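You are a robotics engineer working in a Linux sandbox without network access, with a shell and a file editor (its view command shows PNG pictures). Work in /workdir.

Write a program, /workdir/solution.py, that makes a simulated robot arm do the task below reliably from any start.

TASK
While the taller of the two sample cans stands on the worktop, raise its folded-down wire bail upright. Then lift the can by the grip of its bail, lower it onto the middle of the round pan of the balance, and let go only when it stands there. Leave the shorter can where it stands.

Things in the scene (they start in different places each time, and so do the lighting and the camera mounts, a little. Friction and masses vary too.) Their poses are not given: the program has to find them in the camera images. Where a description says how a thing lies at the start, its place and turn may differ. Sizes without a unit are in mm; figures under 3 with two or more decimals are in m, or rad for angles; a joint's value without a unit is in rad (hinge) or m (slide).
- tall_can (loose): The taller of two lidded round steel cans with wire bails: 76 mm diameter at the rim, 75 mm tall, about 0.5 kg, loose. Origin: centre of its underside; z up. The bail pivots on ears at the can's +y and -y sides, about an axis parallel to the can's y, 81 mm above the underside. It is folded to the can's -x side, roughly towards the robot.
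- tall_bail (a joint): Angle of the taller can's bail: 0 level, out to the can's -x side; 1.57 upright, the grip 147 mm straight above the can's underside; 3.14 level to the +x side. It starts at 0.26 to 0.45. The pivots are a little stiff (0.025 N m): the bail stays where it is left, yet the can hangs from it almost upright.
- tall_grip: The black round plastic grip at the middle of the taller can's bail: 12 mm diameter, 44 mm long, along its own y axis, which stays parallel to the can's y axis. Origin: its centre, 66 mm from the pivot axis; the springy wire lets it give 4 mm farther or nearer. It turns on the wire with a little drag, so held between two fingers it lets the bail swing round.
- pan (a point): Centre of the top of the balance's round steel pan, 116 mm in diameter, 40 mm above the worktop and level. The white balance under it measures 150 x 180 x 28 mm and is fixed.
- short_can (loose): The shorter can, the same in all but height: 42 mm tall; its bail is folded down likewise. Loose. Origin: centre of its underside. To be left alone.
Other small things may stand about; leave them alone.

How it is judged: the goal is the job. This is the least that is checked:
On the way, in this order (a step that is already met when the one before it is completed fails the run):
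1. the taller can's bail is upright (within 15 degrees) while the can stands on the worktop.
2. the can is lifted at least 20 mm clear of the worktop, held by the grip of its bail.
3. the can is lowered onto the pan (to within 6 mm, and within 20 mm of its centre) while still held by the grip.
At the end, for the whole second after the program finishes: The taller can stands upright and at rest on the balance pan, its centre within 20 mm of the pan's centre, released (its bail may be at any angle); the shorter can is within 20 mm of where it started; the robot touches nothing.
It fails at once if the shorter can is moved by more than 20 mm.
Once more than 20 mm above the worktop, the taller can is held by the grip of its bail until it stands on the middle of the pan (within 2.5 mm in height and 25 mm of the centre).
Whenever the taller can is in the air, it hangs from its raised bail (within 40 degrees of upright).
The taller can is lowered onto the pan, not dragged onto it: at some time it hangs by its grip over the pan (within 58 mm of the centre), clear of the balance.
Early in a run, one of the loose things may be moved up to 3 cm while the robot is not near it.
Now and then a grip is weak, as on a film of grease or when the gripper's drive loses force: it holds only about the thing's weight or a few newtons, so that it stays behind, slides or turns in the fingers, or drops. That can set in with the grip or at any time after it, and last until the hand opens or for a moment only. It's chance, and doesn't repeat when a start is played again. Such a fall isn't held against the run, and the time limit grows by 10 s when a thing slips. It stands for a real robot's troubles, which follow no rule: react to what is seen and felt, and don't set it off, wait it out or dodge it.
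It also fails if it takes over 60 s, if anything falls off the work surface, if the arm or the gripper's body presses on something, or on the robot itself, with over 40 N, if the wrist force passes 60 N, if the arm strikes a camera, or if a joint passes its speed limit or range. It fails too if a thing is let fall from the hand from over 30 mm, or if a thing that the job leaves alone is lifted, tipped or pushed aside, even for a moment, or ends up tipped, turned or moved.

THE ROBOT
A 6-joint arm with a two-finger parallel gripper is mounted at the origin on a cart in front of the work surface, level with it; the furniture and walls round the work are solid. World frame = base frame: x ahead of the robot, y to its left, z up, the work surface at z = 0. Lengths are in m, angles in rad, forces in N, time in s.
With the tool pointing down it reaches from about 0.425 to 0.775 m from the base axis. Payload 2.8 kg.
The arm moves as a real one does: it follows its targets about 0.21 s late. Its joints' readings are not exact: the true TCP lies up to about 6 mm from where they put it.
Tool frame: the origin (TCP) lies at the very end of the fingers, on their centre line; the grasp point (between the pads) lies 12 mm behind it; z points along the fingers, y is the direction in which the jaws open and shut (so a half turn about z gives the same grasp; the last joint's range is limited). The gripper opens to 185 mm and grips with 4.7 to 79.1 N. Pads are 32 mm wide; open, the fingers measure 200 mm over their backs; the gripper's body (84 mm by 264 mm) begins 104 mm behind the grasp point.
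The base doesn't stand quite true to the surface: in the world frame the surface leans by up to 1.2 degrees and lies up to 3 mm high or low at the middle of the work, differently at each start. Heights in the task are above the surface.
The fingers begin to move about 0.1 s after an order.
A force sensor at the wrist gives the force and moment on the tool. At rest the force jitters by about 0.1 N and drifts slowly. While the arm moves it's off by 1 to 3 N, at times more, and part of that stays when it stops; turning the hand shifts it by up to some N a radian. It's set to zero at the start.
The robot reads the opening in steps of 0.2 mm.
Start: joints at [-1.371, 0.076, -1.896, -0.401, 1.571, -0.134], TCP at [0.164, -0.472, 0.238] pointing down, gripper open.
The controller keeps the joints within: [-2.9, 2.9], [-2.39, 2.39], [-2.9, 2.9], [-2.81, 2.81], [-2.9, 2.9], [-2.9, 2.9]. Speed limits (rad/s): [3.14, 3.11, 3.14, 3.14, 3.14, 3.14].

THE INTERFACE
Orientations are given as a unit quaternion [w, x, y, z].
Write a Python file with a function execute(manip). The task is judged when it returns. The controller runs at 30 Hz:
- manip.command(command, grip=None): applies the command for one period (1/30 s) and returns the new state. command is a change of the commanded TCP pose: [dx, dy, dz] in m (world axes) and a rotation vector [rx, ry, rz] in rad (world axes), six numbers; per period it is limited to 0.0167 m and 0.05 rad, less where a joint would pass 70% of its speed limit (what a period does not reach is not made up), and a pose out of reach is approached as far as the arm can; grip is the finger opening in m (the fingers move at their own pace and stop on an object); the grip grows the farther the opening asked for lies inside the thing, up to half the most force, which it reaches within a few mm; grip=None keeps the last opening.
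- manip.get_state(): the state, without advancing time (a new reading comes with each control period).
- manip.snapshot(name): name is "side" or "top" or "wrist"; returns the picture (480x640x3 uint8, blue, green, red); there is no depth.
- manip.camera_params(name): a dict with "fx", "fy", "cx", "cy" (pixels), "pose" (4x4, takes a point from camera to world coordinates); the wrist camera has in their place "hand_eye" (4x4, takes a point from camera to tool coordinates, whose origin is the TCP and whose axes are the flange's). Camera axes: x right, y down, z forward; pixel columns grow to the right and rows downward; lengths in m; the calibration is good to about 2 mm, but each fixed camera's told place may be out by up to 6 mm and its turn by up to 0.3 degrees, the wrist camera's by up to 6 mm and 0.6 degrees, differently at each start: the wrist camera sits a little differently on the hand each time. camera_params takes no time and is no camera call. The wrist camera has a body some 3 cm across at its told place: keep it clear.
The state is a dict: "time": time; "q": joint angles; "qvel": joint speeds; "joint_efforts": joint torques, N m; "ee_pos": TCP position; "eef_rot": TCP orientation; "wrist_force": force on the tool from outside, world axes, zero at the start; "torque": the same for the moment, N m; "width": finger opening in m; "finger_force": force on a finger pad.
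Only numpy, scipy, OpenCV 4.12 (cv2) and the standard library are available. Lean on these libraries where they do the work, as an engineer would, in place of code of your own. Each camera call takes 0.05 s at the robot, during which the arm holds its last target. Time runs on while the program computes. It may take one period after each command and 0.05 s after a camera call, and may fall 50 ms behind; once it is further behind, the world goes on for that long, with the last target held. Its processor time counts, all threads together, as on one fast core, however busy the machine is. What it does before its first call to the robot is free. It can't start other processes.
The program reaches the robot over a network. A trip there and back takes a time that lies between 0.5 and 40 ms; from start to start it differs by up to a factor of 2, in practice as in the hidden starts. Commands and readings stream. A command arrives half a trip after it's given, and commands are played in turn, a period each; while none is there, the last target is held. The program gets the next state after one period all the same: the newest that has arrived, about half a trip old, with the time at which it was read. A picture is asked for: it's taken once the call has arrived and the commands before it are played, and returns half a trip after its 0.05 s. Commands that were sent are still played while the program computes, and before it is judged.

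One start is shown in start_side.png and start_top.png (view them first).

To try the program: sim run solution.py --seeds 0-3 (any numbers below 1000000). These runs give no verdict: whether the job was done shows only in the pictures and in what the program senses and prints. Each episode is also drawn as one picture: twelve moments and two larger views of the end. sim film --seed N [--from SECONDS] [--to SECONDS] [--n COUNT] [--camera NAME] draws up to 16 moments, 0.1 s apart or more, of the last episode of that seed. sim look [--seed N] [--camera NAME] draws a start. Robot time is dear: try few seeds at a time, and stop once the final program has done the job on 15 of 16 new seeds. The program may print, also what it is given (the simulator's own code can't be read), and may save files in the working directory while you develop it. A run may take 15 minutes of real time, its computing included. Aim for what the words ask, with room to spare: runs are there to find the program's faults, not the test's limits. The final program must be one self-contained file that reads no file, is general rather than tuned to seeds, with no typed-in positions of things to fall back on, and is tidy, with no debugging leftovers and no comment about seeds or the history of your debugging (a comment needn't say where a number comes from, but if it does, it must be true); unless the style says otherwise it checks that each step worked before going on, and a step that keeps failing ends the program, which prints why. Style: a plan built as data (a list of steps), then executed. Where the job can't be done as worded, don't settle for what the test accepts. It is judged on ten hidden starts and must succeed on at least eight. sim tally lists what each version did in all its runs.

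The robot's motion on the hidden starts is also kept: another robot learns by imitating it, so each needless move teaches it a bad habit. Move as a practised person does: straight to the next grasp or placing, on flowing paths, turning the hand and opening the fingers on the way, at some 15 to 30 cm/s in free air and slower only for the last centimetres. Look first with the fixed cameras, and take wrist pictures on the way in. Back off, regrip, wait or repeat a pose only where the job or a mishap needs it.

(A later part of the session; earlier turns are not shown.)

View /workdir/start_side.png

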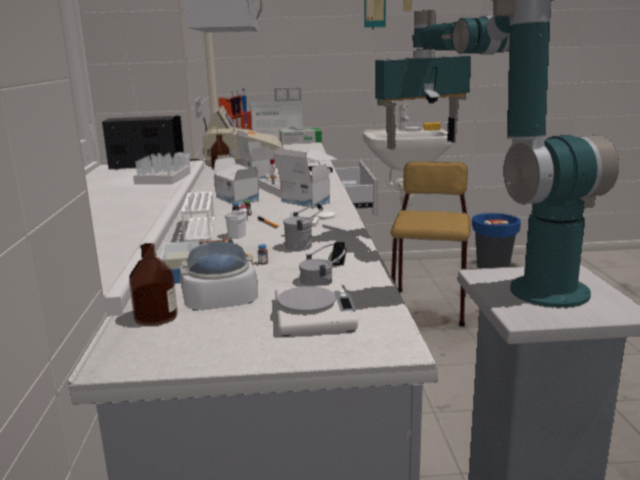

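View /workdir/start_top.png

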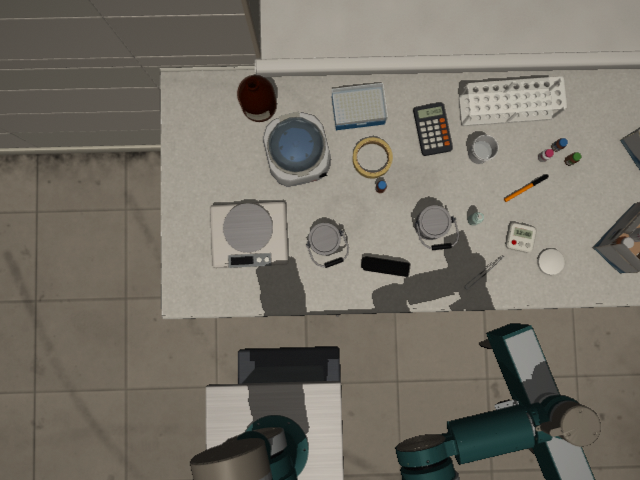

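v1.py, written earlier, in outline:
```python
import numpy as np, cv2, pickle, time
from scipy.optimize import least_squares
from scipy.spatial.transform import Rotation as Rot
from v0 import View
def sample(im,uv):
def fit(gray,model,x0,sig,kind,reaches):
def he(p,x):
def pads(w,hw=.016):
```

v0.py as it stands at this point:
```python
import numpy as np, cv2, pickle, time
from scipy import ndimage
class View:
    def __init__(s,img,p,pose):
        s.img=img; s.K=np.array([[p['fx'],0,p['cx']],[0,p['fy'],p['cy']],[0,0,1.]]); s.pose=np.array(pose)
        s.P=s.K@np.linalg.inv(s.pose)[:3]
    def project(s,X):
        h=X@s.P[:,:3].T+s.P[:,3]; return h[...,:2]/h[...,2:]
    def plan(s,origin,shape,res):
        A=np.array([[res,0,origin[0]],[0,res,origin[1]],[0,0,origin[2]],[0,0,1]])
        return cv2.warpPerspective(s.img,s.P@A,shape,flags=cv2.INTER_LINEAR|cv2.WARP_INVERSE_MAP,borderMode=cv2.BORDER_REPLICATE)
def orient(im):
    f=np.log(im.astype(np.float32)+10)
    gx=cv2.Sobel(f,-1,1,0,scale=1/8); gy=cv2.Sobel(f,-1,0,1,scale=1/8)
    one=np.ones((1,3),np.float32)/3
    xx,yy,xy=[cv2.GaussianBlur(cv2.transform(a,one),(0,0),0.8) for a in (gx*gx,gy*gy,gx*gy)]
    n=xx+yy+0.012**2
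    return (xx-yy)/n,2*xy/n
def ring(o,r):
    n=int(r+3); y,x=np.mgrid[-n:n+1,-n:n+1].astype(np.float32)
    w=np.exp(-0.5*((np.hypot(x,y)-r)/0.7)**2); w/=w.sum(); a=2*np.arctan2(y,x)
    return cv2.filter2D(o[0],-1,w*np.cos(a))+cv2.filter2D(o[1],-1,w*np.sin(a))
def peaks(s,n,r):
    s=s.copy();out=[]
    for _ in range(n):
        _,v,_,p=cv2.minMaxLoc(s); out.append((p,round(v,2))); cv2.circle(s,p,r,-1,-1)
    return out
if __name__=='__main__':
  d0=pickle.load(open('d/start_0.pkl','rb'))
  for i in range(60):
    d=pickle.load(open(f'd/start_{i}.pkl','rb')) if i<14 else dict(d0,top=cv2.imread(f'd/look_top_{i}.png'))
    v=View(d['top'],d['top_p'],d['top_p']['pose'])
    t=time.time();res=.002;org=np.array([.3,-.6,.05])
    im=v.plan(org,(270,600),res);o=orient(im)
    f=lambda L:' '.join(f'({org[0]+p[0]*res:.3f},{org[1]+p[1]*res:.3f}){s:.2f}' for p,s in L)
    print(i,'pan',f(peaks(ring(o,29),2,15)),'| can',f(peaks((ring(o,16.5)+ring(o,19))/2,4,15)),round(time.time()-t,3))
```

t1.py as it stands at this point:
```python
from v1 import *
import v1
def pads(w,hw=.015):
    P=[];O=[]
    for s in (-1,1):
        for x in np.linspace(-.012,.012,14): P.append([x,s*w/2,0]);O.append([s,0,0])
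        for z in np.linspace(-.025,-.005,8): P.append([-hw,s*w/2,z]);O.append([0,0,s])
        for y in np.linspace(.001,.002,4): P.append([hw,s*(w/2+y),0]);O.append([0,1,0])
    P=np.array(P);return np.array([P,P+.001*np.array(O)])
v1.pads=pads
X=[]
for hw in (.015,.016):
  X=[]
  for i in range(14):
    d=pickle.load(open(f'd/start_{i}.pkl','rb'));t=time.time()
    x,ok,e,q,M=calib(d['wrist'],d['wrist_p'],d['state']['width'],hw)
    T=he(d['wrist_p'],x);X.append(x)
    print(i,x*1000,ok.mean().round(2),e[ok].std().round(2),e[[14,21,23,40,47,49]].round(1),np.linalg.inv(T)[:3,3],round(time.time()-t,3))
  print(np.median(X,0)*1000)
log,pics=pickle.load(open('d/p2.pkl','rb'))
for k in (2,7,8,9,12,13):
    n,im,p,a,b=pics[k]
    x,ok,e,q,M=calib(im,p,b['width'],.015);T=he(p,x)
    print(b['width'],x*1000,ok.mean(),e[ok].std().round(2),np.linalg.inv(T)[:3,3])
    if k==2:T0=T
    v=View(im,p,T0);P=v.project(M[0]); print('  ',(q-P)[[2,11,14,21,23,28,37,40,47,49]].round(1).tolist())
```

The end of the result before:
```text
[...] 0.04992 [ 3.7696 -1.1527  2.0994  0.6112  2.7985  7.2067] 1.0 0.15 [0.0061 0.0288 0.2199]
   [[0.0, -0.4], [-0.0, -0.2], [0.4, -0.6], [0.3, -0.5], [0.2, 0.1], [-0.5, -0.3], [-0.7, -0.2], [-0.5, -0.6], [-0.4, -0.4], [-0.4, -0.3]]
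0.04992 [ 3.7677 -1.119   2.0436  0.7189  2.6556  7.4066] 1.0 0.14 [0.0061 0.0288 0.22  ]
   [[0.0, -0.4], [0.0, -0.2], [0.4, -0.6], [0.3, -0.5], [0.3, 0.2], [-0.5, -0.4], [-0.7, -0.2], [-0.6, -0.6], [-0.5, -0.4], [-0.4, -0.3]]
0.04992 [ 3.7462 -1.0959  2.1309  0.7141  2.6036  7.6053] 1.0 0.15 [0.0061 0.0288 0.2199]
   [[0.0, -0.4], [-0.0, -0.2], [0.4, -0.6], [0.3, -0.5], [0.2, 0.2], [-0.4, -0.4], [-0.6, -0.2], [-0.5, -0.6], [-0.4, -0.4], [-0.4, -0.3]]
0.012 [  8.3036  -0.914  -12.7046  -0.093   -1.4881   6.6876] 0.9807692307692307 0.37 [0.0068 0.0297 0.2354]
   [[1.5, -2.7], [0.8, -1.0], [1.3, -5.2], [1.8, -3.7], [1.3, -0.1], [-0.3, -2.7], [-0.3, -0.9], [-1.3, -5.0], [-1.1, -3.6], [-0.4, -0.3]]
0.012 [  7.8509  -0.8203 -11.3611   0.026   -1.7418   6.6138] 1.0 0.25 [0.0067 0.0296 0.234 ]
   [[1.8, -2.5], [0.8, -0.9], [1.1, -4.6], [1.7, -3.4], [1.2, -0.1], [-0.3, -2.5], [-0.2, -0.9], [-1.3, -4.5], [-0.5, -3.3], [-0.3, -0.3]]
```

```bash
cd /workdir; cat > t2.py <<'E'
from v1 import *
import v1
exec(open('t1.py').read().split('X=[]')[0].replace('s*w/2,0]','s*w/2,-.001]').replace('+y),0]','+y),-.001]'))
log,pics=pickle.load(open('d/p2.pkl','rb'))
n,im,p,a,b=pics[2]; T=he(p,calib(im,p,b['width'],.015)[0])
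def pose(s):
    M=np.eye(4);q=s['eef_rot'];M[:3,:3]=Rot.from_quat([*q[1:],q[0]]).as_matrix();M[:3,3]=s['ee_pos'];return M
th=np.linspace(0,2*np.pi,60,endpoint=False)
def circ(c,r):
    return c+r*np.array([np.c_[np.cos(t),np.sin(t),0*t] for t in (th,th+.01)])
for k in (5,6,7,8,9,12):
    n,im,p,a,b=pics[k]; v=View(im,p,pose(b)@T)
    if k==5: continue
    g=cv2.GaussianBlur(cv2.cvtColor(im,cv2.COLOR_BGR2GRAY).astype(np.float32),(0,0),.7)
    m=lambda x:v.project(np.concatenate([circ(x[:3],.038),circ(x[:3]+[0,0,x[4]],x[3])],1))
    x0=np.array([.526,-.046,.075,.031,0]); 
    if k<8: x0[1]+=(.004,.002)[k-6]
    x,ok,e,q=fit(g,m,x0,np.array([.01,.01,.01,.002,.002]),np.r_[[0]*60,[2]*60],(8,4,2,2))
    print(k,x,ok[:60].mean(),ok[60:].mean(),e[ok].std(),b['ee_pos'],a['ee_pos'])
    if k==12:
        yaw=0.055;ang=.4;out=[]
        # grip
        def grip(x):
            ey=np.array([-np.sin(x[3]),np.cos(x[3]),0]); c=x[:3]; w=c-v.pose[:3,3]; side=np.cross(ey,w);side/=np.linalg.norm(side); up=np.cross(ey,side)
            t=np.linspace(-.018,.018,12)[:,None];P=[];D=[]
            for s in (-1,1):
                P.append(c+t*ey+s*side*x[4]);D.append(t*0+s*ey)
                sg=np.sign(w@ey)*s*np.sign(up@w)
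                t2=np.array([-.004,-.003,.003,.004])[:,None]
                P.append(c+s*x[5]*ey+t2*side+sg*up*np.sqrt(.006**2-t2**2));D.append(t2*0-s*side)
            P=np.vstack(P);D=np.vstack(D);return v.project(np.array([P,P+.001*D]))
        xg,ok,e,q=fit(g,grip,np.array([.464,-.05,.105,.05,.006,.022]),np.array([.01,.01,.01,.1,.001,.00001]),np.zeros(32),(10,4,2,2))
        print(xg,ok.mean(),e.round(1)); d=xg[:3]-x[:3]-[0,0,.006]; print(np.linalg.norm(d),np.arctan2(d[2],np.hypot(*d[:2])),np.arctan2(-d[1],-d[0]))
        yaw=xg[3];ang=np.arctan2(d[2],np.hypot(*d[:2]));ey=np.array([-np.sin(yaw),np.cos(yaw),0]);ex=np.array([np.cos(yaw),np.sin(yaw),0]);er=-ex*np.cos(ang)+np.array([0,0,np.sin(ang)])
        u,w=np.meshgrid(np.arange(-.05,.08,.000125),np.arange(-.06,.06,.000125))
        uv=v.project(x[:3]+[0,0,.006]+u[...,None]*er+w[...,None]*ey).astype(np.float32)
        o=cv2.remap(im,uv,None,cv2.INTER_CUBIC); o=(255*(o/255)**.6).astype(np.uint8); o[::80]=(0,0,255);o[:,::80]=(0,0,255);cv2.imwrite('d/m.png',o)
E
python3 t2.py
```

View /workdir/d/m.png

```text
6 [ 0.5308 -0.0272  0.0446  0.0343  0.002 ] 0.31666666666666665 0.2833333333333333 0.4990981227071538 [ 0.46   -0.1138  0.2127] [ 0.4563 -0.1322  0.2139]
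7 [ 0.5297 -0.0326  0.0365  0.0372  0.0024] 0.4 0.4 0.5010369717506711 [ 0.4665 -0.0634  0.2095] [ 0.4657 -0.0734  0.2102]
8 [ 0.5274 -0.0495  0.0603  0.0308  0.0018] 0.4 0.35 0.49917615574950247 [ 0.4651 -0.0466  0.2058] [ 0.4652 -0.0467  0.2059]
9 [ 0.5282 -0.0485  0.0645  0.0294  0.0007] 0.3 0.3 0.5011788100267434 [ 0.4653 -0.0465  0.1462] [ 0.4653 -0.0465  0.1465]
12 [ 0.526  -0.0512  0.0741  0.0302 -0.0028] 0.3 0.25 0.5100624599565341 [ 0.4651 -0.0465  0.1458] [ 0.4651 -0.0465  0.1458]
[ 0.4624 -0.0487  0.0934  0.0736  0.0061  0.022 ] 0.65625 [-0.1 -0.6 -0.  -0.4  0.1 -0.2  0.3  0.2  1.8 -1.1  1.  -2.3  0.1  0.   0.3  0.3  0.2 -0.6  0.1 -0.7 -0.  -0.8 -0.2  1.6 -0.1  0.4  0.8  1.3 -0.2  0.5 -1.3 -1.3]
0.06492451429438713 0.20536921306785094 -0.0397671467605117
```

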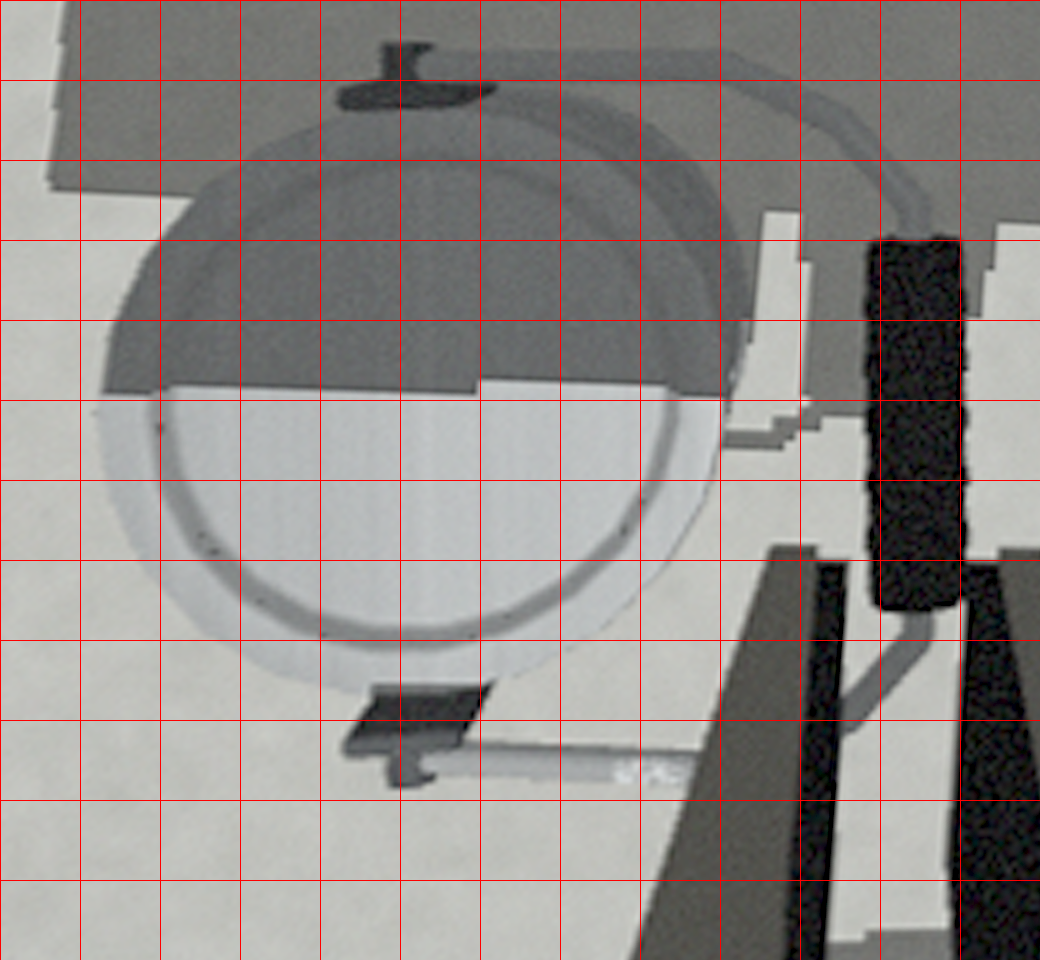

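```bash
cd /workdir; python3 - <<'E'
s=open('t2.py').read()
s=s.replace("    if k<8: x0[1]+=(.004,.002)[k-6]\n","""    from v0 import orient,ring,peaks
    org=x0[:3]-[.07,.07,0]; o=orient(v.plan(org,(140,140),.001)); pk=peaks(ring(o,31)+ring(o,38),2,10); print(pk); x0[:2]=org[:2]+.001*np.array(pk[0][0])
""").replace("(8,4,2,2)","(4,3,2,2)").replace(".464,-.05,.105,.05",".463,-.048,.105,.07")
open('t2.py','w').write(s)
E
python3 t2.py
```

View /workdir/d/m.png

```text
[((70, 83), 0.79), ((29, 103), 0.58)]
6 [ 0.5256 -0.0336  0.0756  0.0306 -0.0005] 0.55 0.5166666666666667 0.34274626585553264 [ 0.46   -0.1138  0.2127] [ 0.4563 -0.1322  0.2139]
[((68, 79), 1.32), ((63, 70), 0.95)]
7 [ 0.5241 -0.0363  0.0713  0.0311 -0.002 ] 0.7333333333333333 0.8666666666666667 0.31967019682083886 [ 0.4665 -0.0634  0.2095] [ 0.4657 -0.0734  0.2102]
[((70, 56), 1.49), ((65, 47), 0.98)]
8 [ 0.5264 -0.0592  0.0702  0.0311 -0.0012] 0.8166666666666667 0.9166666666666666 0.27468873318745335 [ 0.4651 -0.0466  0.2058] [ 0.4652 -0.0467  0.2059]
[((70, 56), 1.35), ((68, 46), 0.87)]
9 [ 0.5261 -0.0591  0.0707  0.0312 -0.0014] 0.7666666666666667 0.8166666666666667 0.35796204984364344 [ 0.4653 -0.0465  0.1462] [ 0.4653 -0.0465  0.1465]
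[((70, 56), 1.49), ((60, 54), 0.97)]
12 [ 0.5259 -0.0591  0.0717  0.031  -0.0013] 0.8333333333333334 0.85 0.35302242081872254 [ 0.4651 -0.0465  0.1458] [ 0.4651 -0.0465  0.1458]
[ 0.4625 -0.0487  0.0936  0.0669  0.0061  0.022 ] 0.65625 [-0.2 -0.6  0.  -0.3  0.2 -0.1  0.4  0.4 -3.5 -0.8  1.2 -2.1  0.  -0.   0.2  0.2  0.3 -0.4  0.1 -0.7 -0.  -0.9 -0.2  1.4 -0.3  0.3  0.5  1.1 -0.2  0.6 -1.3 -1.3]
0.06614463205664868 0.24343784124119577 -0.16348934219117625
```

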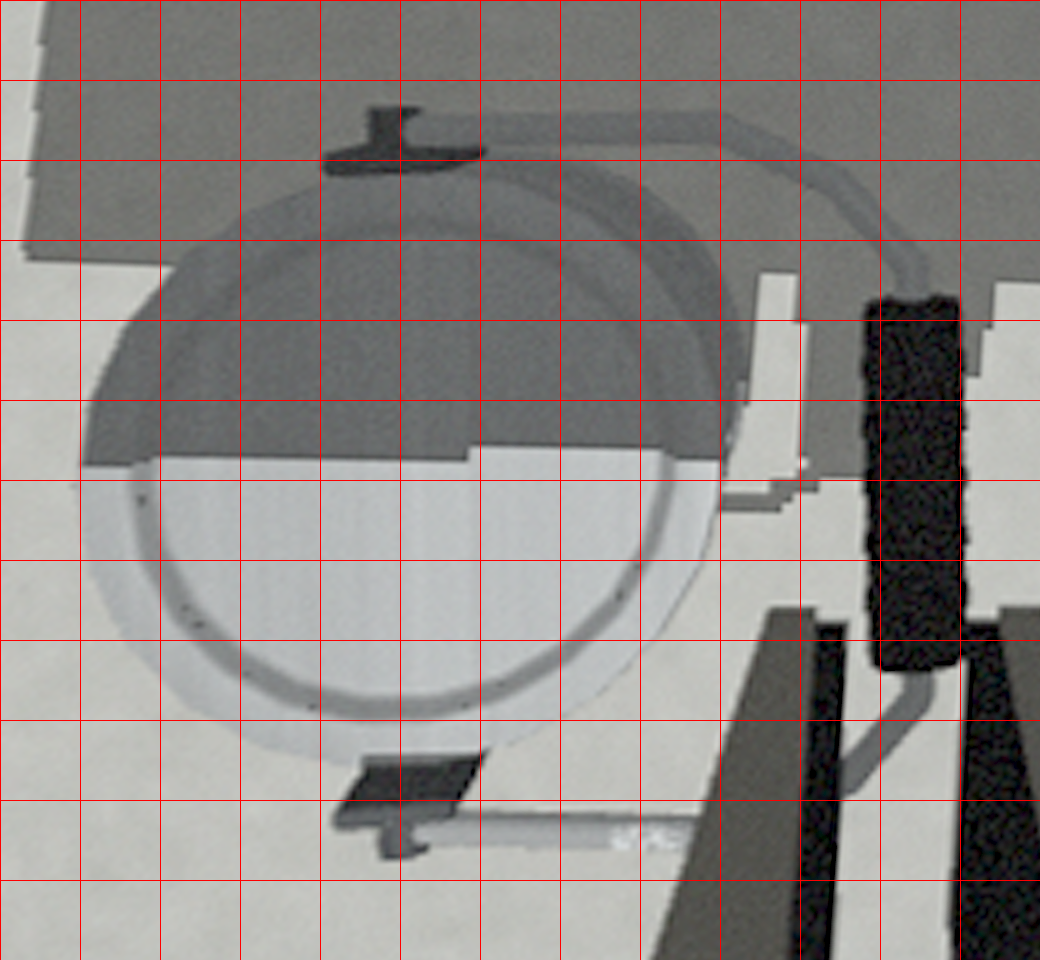

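```bash
cd /workdir; sim film --seed 0 --from 2.4 --to 3.6 --n 12 --camera wrist
```

```text
picture: /workdir/pics/part_0_0.png
```

View /workdir/pics/part_0_0.png

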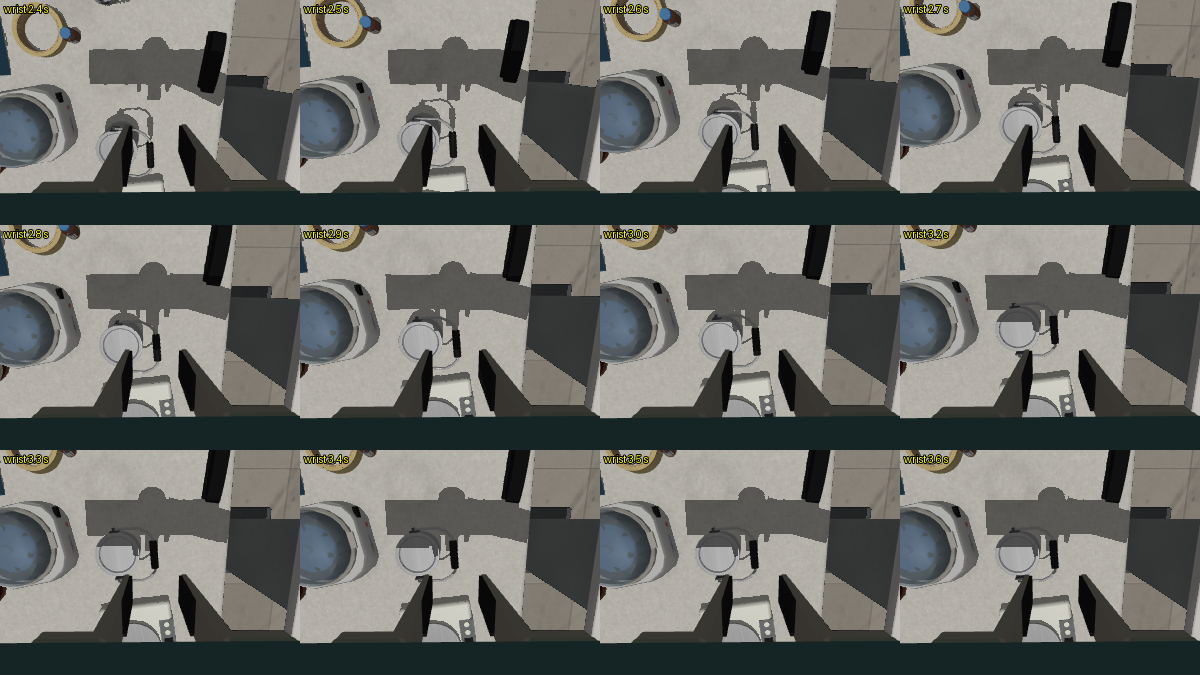

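```bash
cd /workdir; cat > solution.py <<'E'
"""Raise the taller can's bail, carry the can by its grip and stand it on the balance pan.

The fixed cameras find the cans and the pan; the wrist camera, calibrated against the
fingers, refines each goal on the way in. The job is the list PLAN, run by execute().
Lengths are in m, angles in rad, forces in N.
"""
from collections import Counter, deque, namedtuple
from dataclasses import dataclass, replace

import cv2
import numpy as np
from scipy.interpolate import BSpline
from scipy.optimize import least_squares
from scipy.spatial.transform import Rotation

cv2.setNumThreads(1)

# Things
TALL, SHORT = 0.075, 0.042          # heights of the cans
RIM_RADIUS = 0.038
GROOVE_RADIUS, GROOVE_DEPTH = 0.0311, 0.0013    # the dark ring in a lid
PIVOT_ABOVE_LID = 0.006
BAIL_RADIUS = 0.066
EAR_OFFSET = 0.040                  # from the can's axis
GRIP_RADIUS, GRIP_HALF_LENGTH = 0.006, 0.022
FOLDED_ANGLES = np.linspace(0.2, 0.5, 5)
UPRIGHT = np.pi / 2
PAN_RADIUS, PAN_HEIGHT = 0.058, 0.040
LOW_CLUTTER, TALL_CLUTTER = 0.050, 0.115        # heights allowed for other things

# Robot
PERIOD = 1 / 30
EXPOSURE_AGE = 0.05                 # of a picture, when the camera call returns
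INNER_REACH, OUTER_REACH = 0.425, 0.775
LAST_JOINT_RANGE = 2.7
PAD_HALF_WIDTH, PAD_INSET = 0.015, 0.001        # the black face of a pad
FINGER_HALF_WIDTH, FINGER_LENGTH = 0.016, 0.104

# Handling
OPENING = 0.036                     # fits between a folded grip and the can's rim
GRASP_DEPTH = 0.015                 # fingertips below the grip's axis
HOVER = 0.048                       # above the grasp, where the wrist camera looks
CLEARANCE = 0.025                   # under the carried can
FREE_SPEED, NEAR_SPEED, TOUCH_SPEED = 0.28, 0.09, 0.025
ACCELERATION = 0.7
BUMP_FORCE = 12.0
CAN_WEIGHT = 4.9
FIRM_SQUEEZE = 20.0
MAX_FAILURES = 3                    # of any one step

X, Y, UP = np.eye(3)


class StepFailed(Exception):
    """A step did not have the effect it was meant to have."""


def require(condition, otherwise):
    if not condition:
        raise StepFailed(otherwise)


def unit(v):
    return v / np.maximum(np.linalg.norm(v, axis=-1, keepdims=True), 1e-12)


def flat_distance(a, b):
    return float(np.hypot(*(a - b)[:2]))


def smoothstep(u):
    u = np.clip(u, 0.0, 1.0)
    return u * u * (3 - 2 * u)


# ---------------------------------------------------------------- models

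@dataclass
class Can:
    lid: np.ndarray                 # centre of the top
    yaw: float = 0.0
    bail: float = UPRIGHT
    lean: tuple = (0.0, 0.0)        # about the world's x and y

    @property
    def axes(self):
        """The can's x, y and z axes, as rows."""
        return (cv2.Rodrigues(np.array([*self.lean, 0.0]))[0] @ cv2.Rodrigues(self.yaw * UP)[0]).T

    @property
    def pivot(self):
        return self.lid + PIVOT_ABOVE_LID * self.axes[2]

    def grip(self, bail=None):
        """Centre of the grip, now or at the given bail angles."""
        bail = np.asarray(self.bail if bail is None else bail)[..., None]
        x, _, z = self.axes
        return self.lid + PIVOT_ABOVE_LID * z + BAIL_RADIUS * (np.sin(bail) * z - np.cos(bail) * x)


# An outline is an array [2, n, 3]: points, and the same points a little way along the edge.
# What is seen across an edge: a step either way, a step from dark inside to light, a dark line.
STEP, DARK_INSIDE, DARK_LINE = range(3)


def outline(points, directions):
    return np.array([points, points + 0.001 * directions])


def circle(centre, radius, x=X, y=Y, count=56):
    angle = np.linspace(0, 2 * np.pi, count, endpoint=False)[:, None]
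    return outline(centre + radius * (np.cos(angle) * x + np.sin(angle) * y),
                   np.cos(angle) * y - np.sin(angle) * x)


def lid_outline(can):
    x, y, z = can.axes
    return np.hstack([circle(can.lid, RIM_RADIUS, x, y),
                      circle(can.lid - GROOVE_DEPTH * z, GROOVE_RADIUS, x, y)])


def grip_outline(can, eye):
    """The sides and ends of the grip as seen from eye."""
    centre, axis = can.grip(), can.axes[1]
    sight = centre - eye
    across = unit(np.cross(axis, sight))
    away = np.cross(across, axis)
    along = np.linspace(-0.8, 0.8, 12)[:, None] * GRIP_HALF_LENGTH
    turn = np.array([-0.8, -0.65, -0.5, 0.5, 0.65, 0.8])[:, None]
    parts = []
    for side in (-1, 1):
        parts.append(outline(centre + along * axis + side * GRIP_RADIUS * across, side * axis))
        bulge = -np.sign(side * (sight @ axis) + GRIP_HALF_LENGTH) * away
        end = GRIP_RADIUS * (np.sin(turn) * across + np.cos(turn) * bulge)
        parts.append(outline(centre + side * GRIP_HALF_LENGTH * axis + end, -side * across))
    return np.hstack(parts)


def pad_outline(width):
    """The pads' edges that stand out against the background, in the tool frame."""
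    parts = []
    for side in (-1, 1):
        tip = np.array([0.0, side * width / 2, -PAD_INSET])
        parts += [outline(tip + np.linspace(-0.012, 0.012, 14)[:, None] * X, side * X),
                  outline(tip - PAD_HALF_WIDTH * X - np.linspace(0.004, 0.025, 8)[:, None] * UP, side * UP),
                  outline(tip + PAD_HALF_WIDTH * X + np.linspace(0.001, 0.002, 4)[:, None] * side * Y, Y)]
    return np.hstack(parts)


# ---------------------------------------------------------------- pictures

def sample(image, pixels):
    """Interpolated values of a one-channel image at pixels[..., 2]."""
    grid = pixels.reshape(-1, pixels.shape[-2], 2).astype(np.float32)
    values = cv2.remap(image, grid, None, cv2.INTER_LINEAR, borderMode=cv2.BORDER_REPLICATE)
    return values.reshape(pixels.shape[:-1])


def log_light(image):
    """Brightness on a scale on which shadows leave contrasts as they are."""
    return cv2.log(image.astype(np.float32) + 12)


def edge_field(image):
    """Direction of the edge at each pixel as a doubled-angle vector: length 1 on any clear edge."""
    light = log_light(image)
    gx, gy = (cv2.Sobel(light, -1, dx, 1 - dx, scale=1 / 8) for dx in (1, 0))
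    xx, yy, xy = (cv2.GaussianBlur(cv2.transform(product, np.full((1, 3), 1 / 3)), (5, 5), 0.8)
                  for product in (gx * gx, gy * gy, gx * gy))
    energy = xx + yy + 0.012 ** 2
    return (xx - yy) / energy, 2 * xy / energy


class View:
    """A picture with the camera that took it."""

    def __init__(self, image, params, pose):
        self.image, self.eye = image, pose[:3, 3]
        self.intrinsics = np.array([[params["fx"], 0, params["cx"]], [0, params["fy"], params["cy"]], [0, 0, 1]])
        self.matrix = self.intrinsics @ np.linalg.inv(pose)[:3]
        self.grey = cv2.GaussianBlur(cv2.cvtColor(image, cv2.COLOR_BGR2GRAY).astype(np.float32), (5, 5), 0.7)
        self.hidden = np.zeros(self.grey.shape, np.uint8)

    def project(self, points):
        h = points @ self.matrix[:, :3].T + self.matrix[:, 3]
        return h[..., :2] / h[..., 2:]

    def at_height(self, point, z):
        """The point at height z that is seen where the given one is."""
        return self.eye + (point - self.eye) * (z - self.eye[2]) / (point[2] - self.eye[2])

    def light(self, points):
        return log_light(sample(self.grey, self.project(points)))

    def mask_hand(self, tool_pose, width):
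        """Mark the parts of a wrist picture that the hand covers."""
        def pixels(points):
            return self.project(np.array(points) @ tool_pose[:3, :3].T + tool_pose[:3, 3]).astype(np.int32)

        for side in (-1, 1):
            corners = pixels([[x, side * (width / 2 + y), z]
                              for x in (-FINGER_HALF_WIDTH - 0.001, FINGER_HALF_WIDTH + 0.001)
                              for z, thickness in ((0.001, 0.009), (-FINGER_LENGTH, 0.015))
                              for y in (-0.001, thickness)])
            cv2.fillConvexPoly(self.hidden, cv2.convexHull(corners), 1)
        self.hidden[pixels([[FINGER_HALF_WIDTH + 0.002, 0, -FINGER_LENGTH]])[0, 1]:] = 1


class LevelMap:
    """Part of a picture redrawn on a level plane, to search for level circles of known size."""

    def __init__(self, view, centre, half_size, step):
        self.step, self.corner = step, centre - np.array([*half_size, 0])
        size = tuple(int(2 * half / step) for half in half_size)
        to_world = np.vstack([np.column_stack([step * X, step * Y, self.corner]), UP])
        self.image, hidden = (cv2.warpPerspective(layer, view.matrix @ to_world, size,
                                                  flags=cv2.INTER_LINEAR | cv2.WARP_INVERSE_MAP,
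                                                  borderMode=cv2.BORDER_REPLICATE)
                              for layer in (view.image, view.hidden))
        self.field = [part * (hidden == 0) for part in edge_field(self.image)]

    def circles(self, radii, count):
        """The best centres for concentric circles, as (share of the outline seen, centre)."""
        n = int(max(radii) / self.step) + 3
        y, x = np.mgrid[-n:n + 1, -n:n + 1].astype(np.float32)
        ring = sum(np.exp(-(np.hypot(x, y) - radius / self.step) ** 2) for radius in radii)
        kernel = ring / ring.sum() * np.exp(2j * np.arctan2(y, x))
        score = sum(cv2.filter2D(part, -1, weights, borderType=cv2.BORDER_CONSTANT)
                    for part, weights in zip(self.field, (kernel.real, kernel.imag)))
        found = []
        for _ in range(count):
            _, best, _, cell = cv2.minMaxLoc(score)
            found.append((best, self.corner + self.step * np.array([*cell, 0])))
            cv2.circle(score, cell, n, -1.0, -1)
        return found

    def tint(self, centre, radius):
        """How far a disc's hue is from that of the map as a whole."""
        disc = np.zeros(self.image.shape[:2], np.uint8)
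        cell = np.round((centre - self.corner)[:2] / self.step).astype(int)
        cv2.circle(disc, cell.tolist(), int(radius / self.step), 1, -1)
        usual = np.median(self.image[::8, ::8].reshape(-1, 3), axis=0)
        return np.ptp(np.log((np.array(cv2.mean(self.image, disc)[:3]) + 5) / (usual + 5)))


def fit_edges(view, model, guess, spread, kinds, reaches):
    """Adjust the parameters of an outline until it lies on the picture's edges.

    model(parameters) gives the outline; spread is how well the guess is known; each pass
    looks one of reaches (pixels) to either side. Returns the parameters and, for each
    point of the outline, whether it is in view and whether it lies on an edge.
    """
    guess, spread, kinds = np.array(guess, float), np.array(spread, float), np.array(kinds)[:, None]
    rows = np.arange(len(kinds))
    change = np.zeros(len(guess))
    for reach in reaches:
        points, ahead = view.project(model(guess + change * spread))
        normals = unit((ahead - points)[:, ::-1] * [1, -1])
        offsets = np.arange(-reach - 2, reach + 2.1, 0.5)
        profile = sample(view.grey, points[:, None] + offsets[:, None] * normals[:, None])
        offsets = offsets[4:-4]
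        rise = profile[:, 6:-2] - profile[:, 2:-6]
        dip = (profile[:, :-8] + profile[:, 8:]) / 2 - profile[:, 4:-4]
        response = np.select([kinds == STEP, kinds == DARK_INSIDE], [np.abs(rise), rise], dip)
        inner = response[:, 1:-1]
        peaks = inner * ((inner >= response[:, :-2]) & (inner > response[:, 2:]))
        k = np.argmax(peaks * np.exp(-0.5 * (offsets[1:-1] / reach) ** 2), axis=1)
        before, top, after = (response[rows, k + i] for i in range(3))
        shift = offsets[k + 1] + 0.25 * (after - before) / np.maximum(2 * top - before - after, 1e-6)
        visible = sample(view.hidden, points) == 0
        found = visible & (peaks[rows, k] > 1.5 + 0.015 * profile.mean(axis=1))
        edges = points + (found * shift)[:, None] * normals

        def misses(u):
            return np.sum((view.project(model(guess + u * spread)[0]) - edges) * normals, axis=1)

        miss = misses(change)
        slopes = np.column_stack([(misses(change + 0.01 * e) - miss) / 0.01 for e in np.eye(len(guess))])
        noise = max(0.5, reach / 5)
        jacobian = np.vstack([slopes[found] / noise, np.eye(len(guess))])
        residual = np.concatenate([miss[found] / noise, change])
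        change = change + least_squares(lambda du: residual + jacobian @ du, np.zeros(len(guess)),
                                        jac=lambda du: jacobian.copy(), loss="soft_l1" if reach > 3 else "cauchy",
                                        xtol=1e-3, ftol=1e-3, max_nfev=20).x
    return guess + change * spread, visible, found & (np.abs(misses(change)) < 1.0)


def find_bail(view, can, yaws, angles):
    """The can with the yaw and bail angle that best put a dark grip and ears in the picture."""
    yaw, angle = (grid.reshape(-1, 1, 1) for grid in np.meshgrid(yaws, angles))
    x, y = np.cos(yaw) * X + np.sin(yaw) * Y, np.cos(yaw) * Y - np.sin(yaw) * X
    centre = can.pivot + BAIL_RADIUS * (np.sin(angle) * UP - np.cos(angle) * x)
    axis = centre + np.linspace(-0.85, 0.85, 7)[:, None] * GRIP_HALF_LENGTH * y
    inside = np.maximum(view.light(axis - 0.002 * x), view.light(axis + 0.002 * x))
    flanks = [np.clip(view.light(axis + side * 0.011 * x) - inside, 0, 1).mean(axis=1) for side in (-1, 1)]
    both = np.array([[-1], [1]])
    ends = view.light(centre + both * (GRIP_HALF_LENGTH + 0.006) * y) - inside[:, [0, -1]]
    ears = can.pivot + both * EAR_OFFSET * y
    beside_ears = np.minimum(view.light(ears - 0.014 * x), view.light(ears + 0.014 * x))
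    score = (0.3 * np.minimum(*flanks) + 0.3 * np.maximum(*flanks) + 0.2 * np.clip(ends, 0, 1).mean(axis=1)
             + 0.2 * np.clip(beside_ears - view.light(ears), 0, 1).mean(axis=1))
    best = np.argmax(score)
    return score[best], replace(can, yaw=yaw[best].item(), bail=angle[best].item())


# ---------------------------------------------------------------- fixed cameras

def side_match(side, field, edges, dark_points=None):
    """How well an outline and its dark parts show in the side picture, over a grid of pixel shifts."""
    shifts = np.stack(np.meshgrid(np.arange(-11, 12), np.arange(-11, 12)), axis=-1)[:, :, None]
    points, ahead = side.project(edges)
    angle = 2 * np.arctan2(*(ahead - points).T[::-1])
    score = -(sample(field[0], points + shifts) * np.cos(angle)
              + sample(field[1], points + shifts) * np.sin(angle)).mean(axis=-1)
    if dark_points is not None:
        light = log_light(sample(side.grey, side.project(dark_points) + shifts))
        score += 0.5 * np.clip(np.median(light) - light, 0, 1).mean(axis=-1)
    return cv2.dilate(score.astype(np.float32), np.ones((3, 5), np.uint8))


def side_match_can(side, field, can, height):
    toward = unit((side.eye - can.lid) * [1, 1, 0])
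    across = np.cross(UP, toward)
    depths = np.linspace(0.1, 0.9, 8)[:, None] * height
    foot = circle(can.lid - height * UP, RIM_RADIUS - 0.002, across, toward, 32)[:, 1:16]
    walls = [outline(can.lid + s * (RIM_RADIUS - 0.001) * across - depths * UP, UP) for s in (-1, 1)]
    both = np.array([[-1], [1]])
    dark = np.vstack([can.pivot + both * EAR_OFFSET * can.axes[1], can.grip() + both * 0.008 * can.axes[1]])
    return side_match(side, field, np.hstack([circle(can.lid, RIM_RADIUS, count=24), foot, *walls]), dark)


def survey_scene(top, side):
    """The taller can, the shorter can, the pan's centre and the centres of other large round things."""
    level = LevelMap(top, np.array([(INNER_REACH + OUTER_REACH) / 2 - 0.04, 0, 0.05]), (0.28, 0.62), 0.002)

    large = [(score, centre, level.tint(centre, 0.8 * PAN_RADIUS))
             for score, centre in level.circles([PAN_RADIUS], 4)]
    score, pan, tint = max(large, key=lambda disc: disc[0] - max(0.0, disc[2] - 0.2) * 2)
    require(score > 0.4 and tint < 0.3, "no steel pan in the top picture")
    bulky = [top.at_height(centre, TALL_CLUTTER / 2) for score, centre, _ in large
             if score > 0.75 and centre is not pan]
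    pan = top.at_height(pan, PAN_HEIGHT)

    yaws = np.arange(-1.0, 1.01, 0.04)
    lids = [(score, centre, find_bail(top, Can(centre), yaws, FOLDED_ANGLES)[0])
            for score, centre in level.circles([GROOVE_RADIUS + 0.002, RIM_RADIUS], 8)
            if level.tint(centre, RIM_RADIUS + 0.006) < 0.3]
    lids = sorted((lid for lid in lids if lid[0] > 0.45 and lid[2] > 0.3), key=lambda lid: -lid[0] - lid[2])
    require(len(lids) >= 2, "fewer than two cans in the top picture")

    # Try both ways of giving the lids their heights. The pan takes up the cameras' disagreement.
    field = edge_field(side.image)
    pan_match = side_match(side, field, circle(pan, PAN_RADIUS))
    readings = []
    for pair in (lids[:2], lids[1::-1]):
        cans = [find_bail(top, Can(top.at_height(lid[1], height)), yaws, FOLDED_ANGLES)[1]
                for lid, height in zip(pair, (TALL, SHORT))]
        match = pan_match + sum(side_match_can(side, field, can, can.lid[2]) for can in cans)
        readings.append((match.max(), cans))
    tall, short = max(readings, key=lambda reading: reading[0])[1]
    return tall, short, pan, bulky


# ---------------------------------------------------------------- wrist camera

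def calibrate_wrist(image, params, width):
    """The wrist camera's pose on the hand, corrected so that the pads are seen where they are."""
    told = np.array(params["hand_eye"])
    pads = pad_outline(width)

    def seen(error):
        return (pads - told[:3, 3] - error[:3]) @ cv2.Rodrigues(error[3:])[0] + told[:3, 3]

    error, _, on_edge = fit_edges(View(image, params, told), seen, np.zeros(6), [0.004] * 3 + [0.005] * 3,
                                  [DARK_INSIDE] * pads.shape[1], (18, 8, 3))
    if on_edge.mean() < 0.6:
        return told
    pose = told.copy()
    pose[:3, :3] = cv2.Rodrigues(error[3:])[0] @ told[:3, :3]
    pose[:3, 3] += error[:3]
    return pose


def find_lid(view, expected, search, heights):
    """The likeliest centre of a lid within search of expected, at one of the heights."""
    half = search + RIM_RADIUS
    found = [LevelMap(view, np.array([*expected[:2], z]), (half, half), 0.00125)
             .circles([GROOVE_RADIUS, RIM_RADIUS], 1)[0] for z in heights]
    return max(found, key=lambda lid: lid[0])[1]


def fit_can(view, can, with_grip=True, lean_spread=0.01):
    """The can fitted to a wrist picture, starting from one that is nearly right; None if it is not there."""
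    def make(p):
        return Can(p[:3], p[3], p[4], tuple(p[5:]))

    def fit(model, start, kinds, reaches):
        return fit_edges(view, model, [*start.lid, start.yaw, start.bail, *start.lean],
                         [0.005, 0.005, 0.012, 0.1, 0.1, lean_spread, lean_spread], kinds, reaches)

    lid_kinds = np.repeat([STEP, DARK_LINE], lid_outline(can).shape[1] // 2)
    p, visible, on_edge = fit(lambda p: lid_outline(make(p)), can, lid_kinds, (4, 3, 2))
    if on_edge.sum() < max(30, 0.45 * visible.sum()):
        return None
    can = make(p)
    if not with_grip:
        return can
    return can, lid_kinds


E
cat > ts.py <<'E'
import pickle,time,sys,numpy as np,cv2,solution as S
d0=pickle.load(open('d/start_0.pkl','rb'));ims=[]
src=open('solution.py').read().replace("    tall, short = max(readings","    print('pan',[(round(a,2),round(c,2)) for a,b,c in large],'lids',[(round(a,2),round(float(c),2)) for a,b,c in lids],'side',[round(float(r[0]),2) for r in readings],end=' ')\n    tall, short = max(readings").replace("lid[0] > 0.45 and lid[2] > 0.3","True")
exec(src,S.__dict__)
for i in range(60):
    d=pickle.load(open(f'd/start_{i}.pkl','rb')) if i<14 else dict(d0,top=cv2.imread(f'd/look_top_{i}.png'),side=cv2.imread(f'd/look_side_{i}.png'))
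    t=time.process_time();top,side=[S.View(d[n],d[n+'_p'],d[n+'_p']['pose']) for n in ('top','side')]
    print(i,end=' ')
    tall,short,pan,b=S.survey_scene(top,side); print(len(b),round(time.process_time()-t,2))
    im=d['top'].copy();pt=lambda v,p:tuple(int(round(c)) for c in v.project(p))
    for c,col in ((tall,(0,0,255)),(short,(255,0,0))):
        cv2.line(im,pt(top,c.lid),pt(top,c.grip()),col,1)
    cv2.circle(im,pt(top,pan),3,(0,200,0),-1)
    if i<14:
        im2=d['side'].copy();cv2.circle(im2,pt(side,tall.lid),2,(0,0,255),-1);cv2.circle(im2,pt(side,short.lid),2,(255,0,0),-1);im[120:220,150:200]=0;im[120:220,430:530]=im2[200:300,250:350]
        x=S.calibrate_wrist(d['wrist'],d['wrist_p'],d['state']['width']);print('   he',np.linalg.inv(x)[:3,3].round(4))
    ims.append(im[120:340,150:530])
cv2.imwrite('d/m.png',np.vstack([np.hstack(ims[i:i+6]) for i in range(0,60,6)]))
E
python3 ts.py
```

View /workdir/d/m.png

```text
0 pan [(0.88, np.float64(0.42)), (0.77, np.float64(0.07)), (0.59, np.float64(0.05)), (0.45, np.float64(0.7))] lids [(0.84, 0.86), (0.78, 0.82), (0.85, 0.35), (0.46, 0.32), (0.7, 0.03), (0.59, 0.04)] side [3.08, 1.9] 1 0.46
   he [0.006  0.0286 0.2197]
1 pan [(0.89, np.float64(0.45)), (0.84, np.float64(0.11)), (0.59, np.float64(0.07)), (0.52, np.float64(0.07))] lids [(0.81, 0.86), (0.84, 0.8), (0.89, 0.31), (0.45, 0.34), (0.59, 0.11), (0.57, 0.02)] side [1.71, 2.62] 1 0.43
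   he [0.0005 0.0274 0.2204]
2 pan [(0.87, np.float64(0.4)), (0.81, np.float64(0.02)), (0.61, np.float64(0.0)), (0.51, np.float64(0.13))] lids [(0.81, 0.86), (0.76, 0.85), (0.89, 0.11), (0.46, 0.32), (0.67, 0.02), (0.61, 0.07)] side [2.66, 1.6] 1 0.44
   he [0.0059 0.0288 0.2225]
3 pan [(0.89, np.float64(0.42)), (0.81, np.float64(0.07)), (0.5, np.float64(0.05)), (0.42, np.float64(0.1))] lids [(0.82, 0.81), (0.76, 0.85), (0.85, 0.32), (0.46, 0.33), (0.63, 0.03), (0.51, 0.07)] side [2.48, 1.62] 1 0.48
   he [0.0052 0.0249 0.2194]
4 pan [(0.88, np.float64(0.37)), (0.64, np.float64(0.06)), (0.59, np.float64(0.04)), (0.5, np.float64(0.03))] lids [(0.84, 0.85), (0.81, 0.43), (0.9, 0.04), (0.74, 0.04), (0.57, 0.08), (0.47, 0.15)] side [2.48, 1.56] 1 0.43
   he [0.0047 0.0225 0.2247]
5 pan [(0.89, np.float64(0.35)), (0.64, np.float64(0.07)), (0.56, np.float64(0.05)), (0.47, np.float64(0.09))] lids [(0.84, 0.89), (0.8, 0.86), (0.87, 0.31), (0.69, 0.07), (0.57, 0.1), (0.47, 0.17)] side [1.67, 2.74] 1 0.47
   he [0.0062 0.02   0.2219]
6 pan [(0.85, np.float64(0.34)), (0.58, np.float64(0.02)), (0.52, np.float64(0.01)), (0.51, np.float64(0.08))] lids [(0.84, 0.76), (0.85, 0.73), (0.9, 0.08), (0.68, 0.05), (0.46, 0.2), (0.52, 0.12), (0.51, 0.07)] side [2.91, 1.93] 1 0.37
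   he [0.0063 0.0263 0.2164]
7 pan [(0.87, np.float64(0.41)), (0.78, np.float64(0.02)), (0.68, np.float64(0.0)), (0.52, np.float64(0.0))] lids [(0.82, 0.91), (0.81, 0.82), (0.87, 0.05), (0.48, 0.34), (0.73, 0.01), (0.6, 0.1), (0.47, 0.15)] side [2.06, 2.72] 1 0.39
   he [0.0034 0.0257 0.2192]
8 pan [(0.89, np.float64(0.33)), (0.64, np.float64(0.14)), (0.61, np.float64(0.08)), (0.45, np.float64(0.07))] lids [(0.87, 0.89), (0.81, 0.86), (0.87, 0.37), (0.46, 0.35), (0.74, 0.03), (0.56, 0.08)] side [2.77, 1.59] 1 0.38
   he [0.0031 0.0266 0.2197]
9 pan [(0.89, np.float64(0.38)), (0.74, np.float64(0.05)), (0.57, np.float64(0.02)), (0.52, np.float64(0.03))] lids [(0.86, 0.87), (0.79, 0.83), (0.88, 0.28), (0.46, 0.33), (0.6, 0.08), (0.65, 0.01)] side [2.94, 1.94] 1 0.45
   he [0.0073 0.0247 0.219 ]
10 pan [(0.88, np.float64(0.39)), (0.84, np.float64(0.11)), (0.64, np.float64(0.08)), (0.47, np.float64(0.1))] lids [(0.85, 0.79), (0.81, 0.73), (0.88, 0.07), (0.64, 0.02), (0.59, 0.07), (0.47, 0.13), (0.48, 0.08)] side [2.17, 1.36] 1 0.44
   he [0.0006 0.0273 0.2243]
11 pan [(0.87, np.float64(0.44)), (0.79, np.float64(0.06)), (0.6, np.float64(0.13)), (0.43, np.float64(0.02))] lids [(0.77, 0.9), (0.73, 0.87), (0.86, 0.22), (0.46, 0.33), (0.62, 0.08), (0.52, 0.08), (0.46, 0.14)] side [1.9, 1.43] 1 0.46
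   he [0.0072 0.0289 0.2237]
12 pan [(0.88, np.float64(0.41)), (0.7, np.float64(0.06)), (0.58, np.float64(0.02)), (0.46, np.float64(0.1))] lids [(0.85, 0.9), (0.85, 0.87), (0.86, 0.05), (0.67, 0.04), (0.6, 0.11), (0.46, 0.19)] side [2.07, 3.05] 1 0.42
   he [0.0038 0.024  0.2164]
13 pan [(0.86, np.float64(0.37)), (0.83, np.float64(0.06)), (0.54, np.float64(0.04)), (0.49, np.float64(0.1))] lids [(0.86, 0.76), (0.79, 0.79), (0.88, 0.04), (0.46, 0.27), (0.59, 0.08), (0.6, 0.05), (0.48, 0.08)] side [2.94, 1.92] 1 0.42
   he [0.0083 0.0252 0.218 ]
14 pan [(0.87, np.float64(0.41)), (0.84, np.float64(0.07)), (0.6, np.float64(0.05)), (0.52, np.float64(0.05))] lids [(0.85, 0.82), (0.81, 0.86), (0.88, 0.3), (0.47, 0.32), (0.61, 0.11), (0.63, 0.01)] side [2.32, 1.58] 1 0.4
15 
Traceback (most recent call last):
  File "/workdir/ts.py", line 9, in <module>
    tall,short,pan,b=S.survey_scene(top,side); print(len(b),round(time.process_time()-t,2))
                     ~~~~~~~~~~~~~~^^^^^^^^^^
  File "<string>", line 339, in survey_scene
  File "<string>", line 60, in require
solution.StepFailed: no steel pan in the top picture
```

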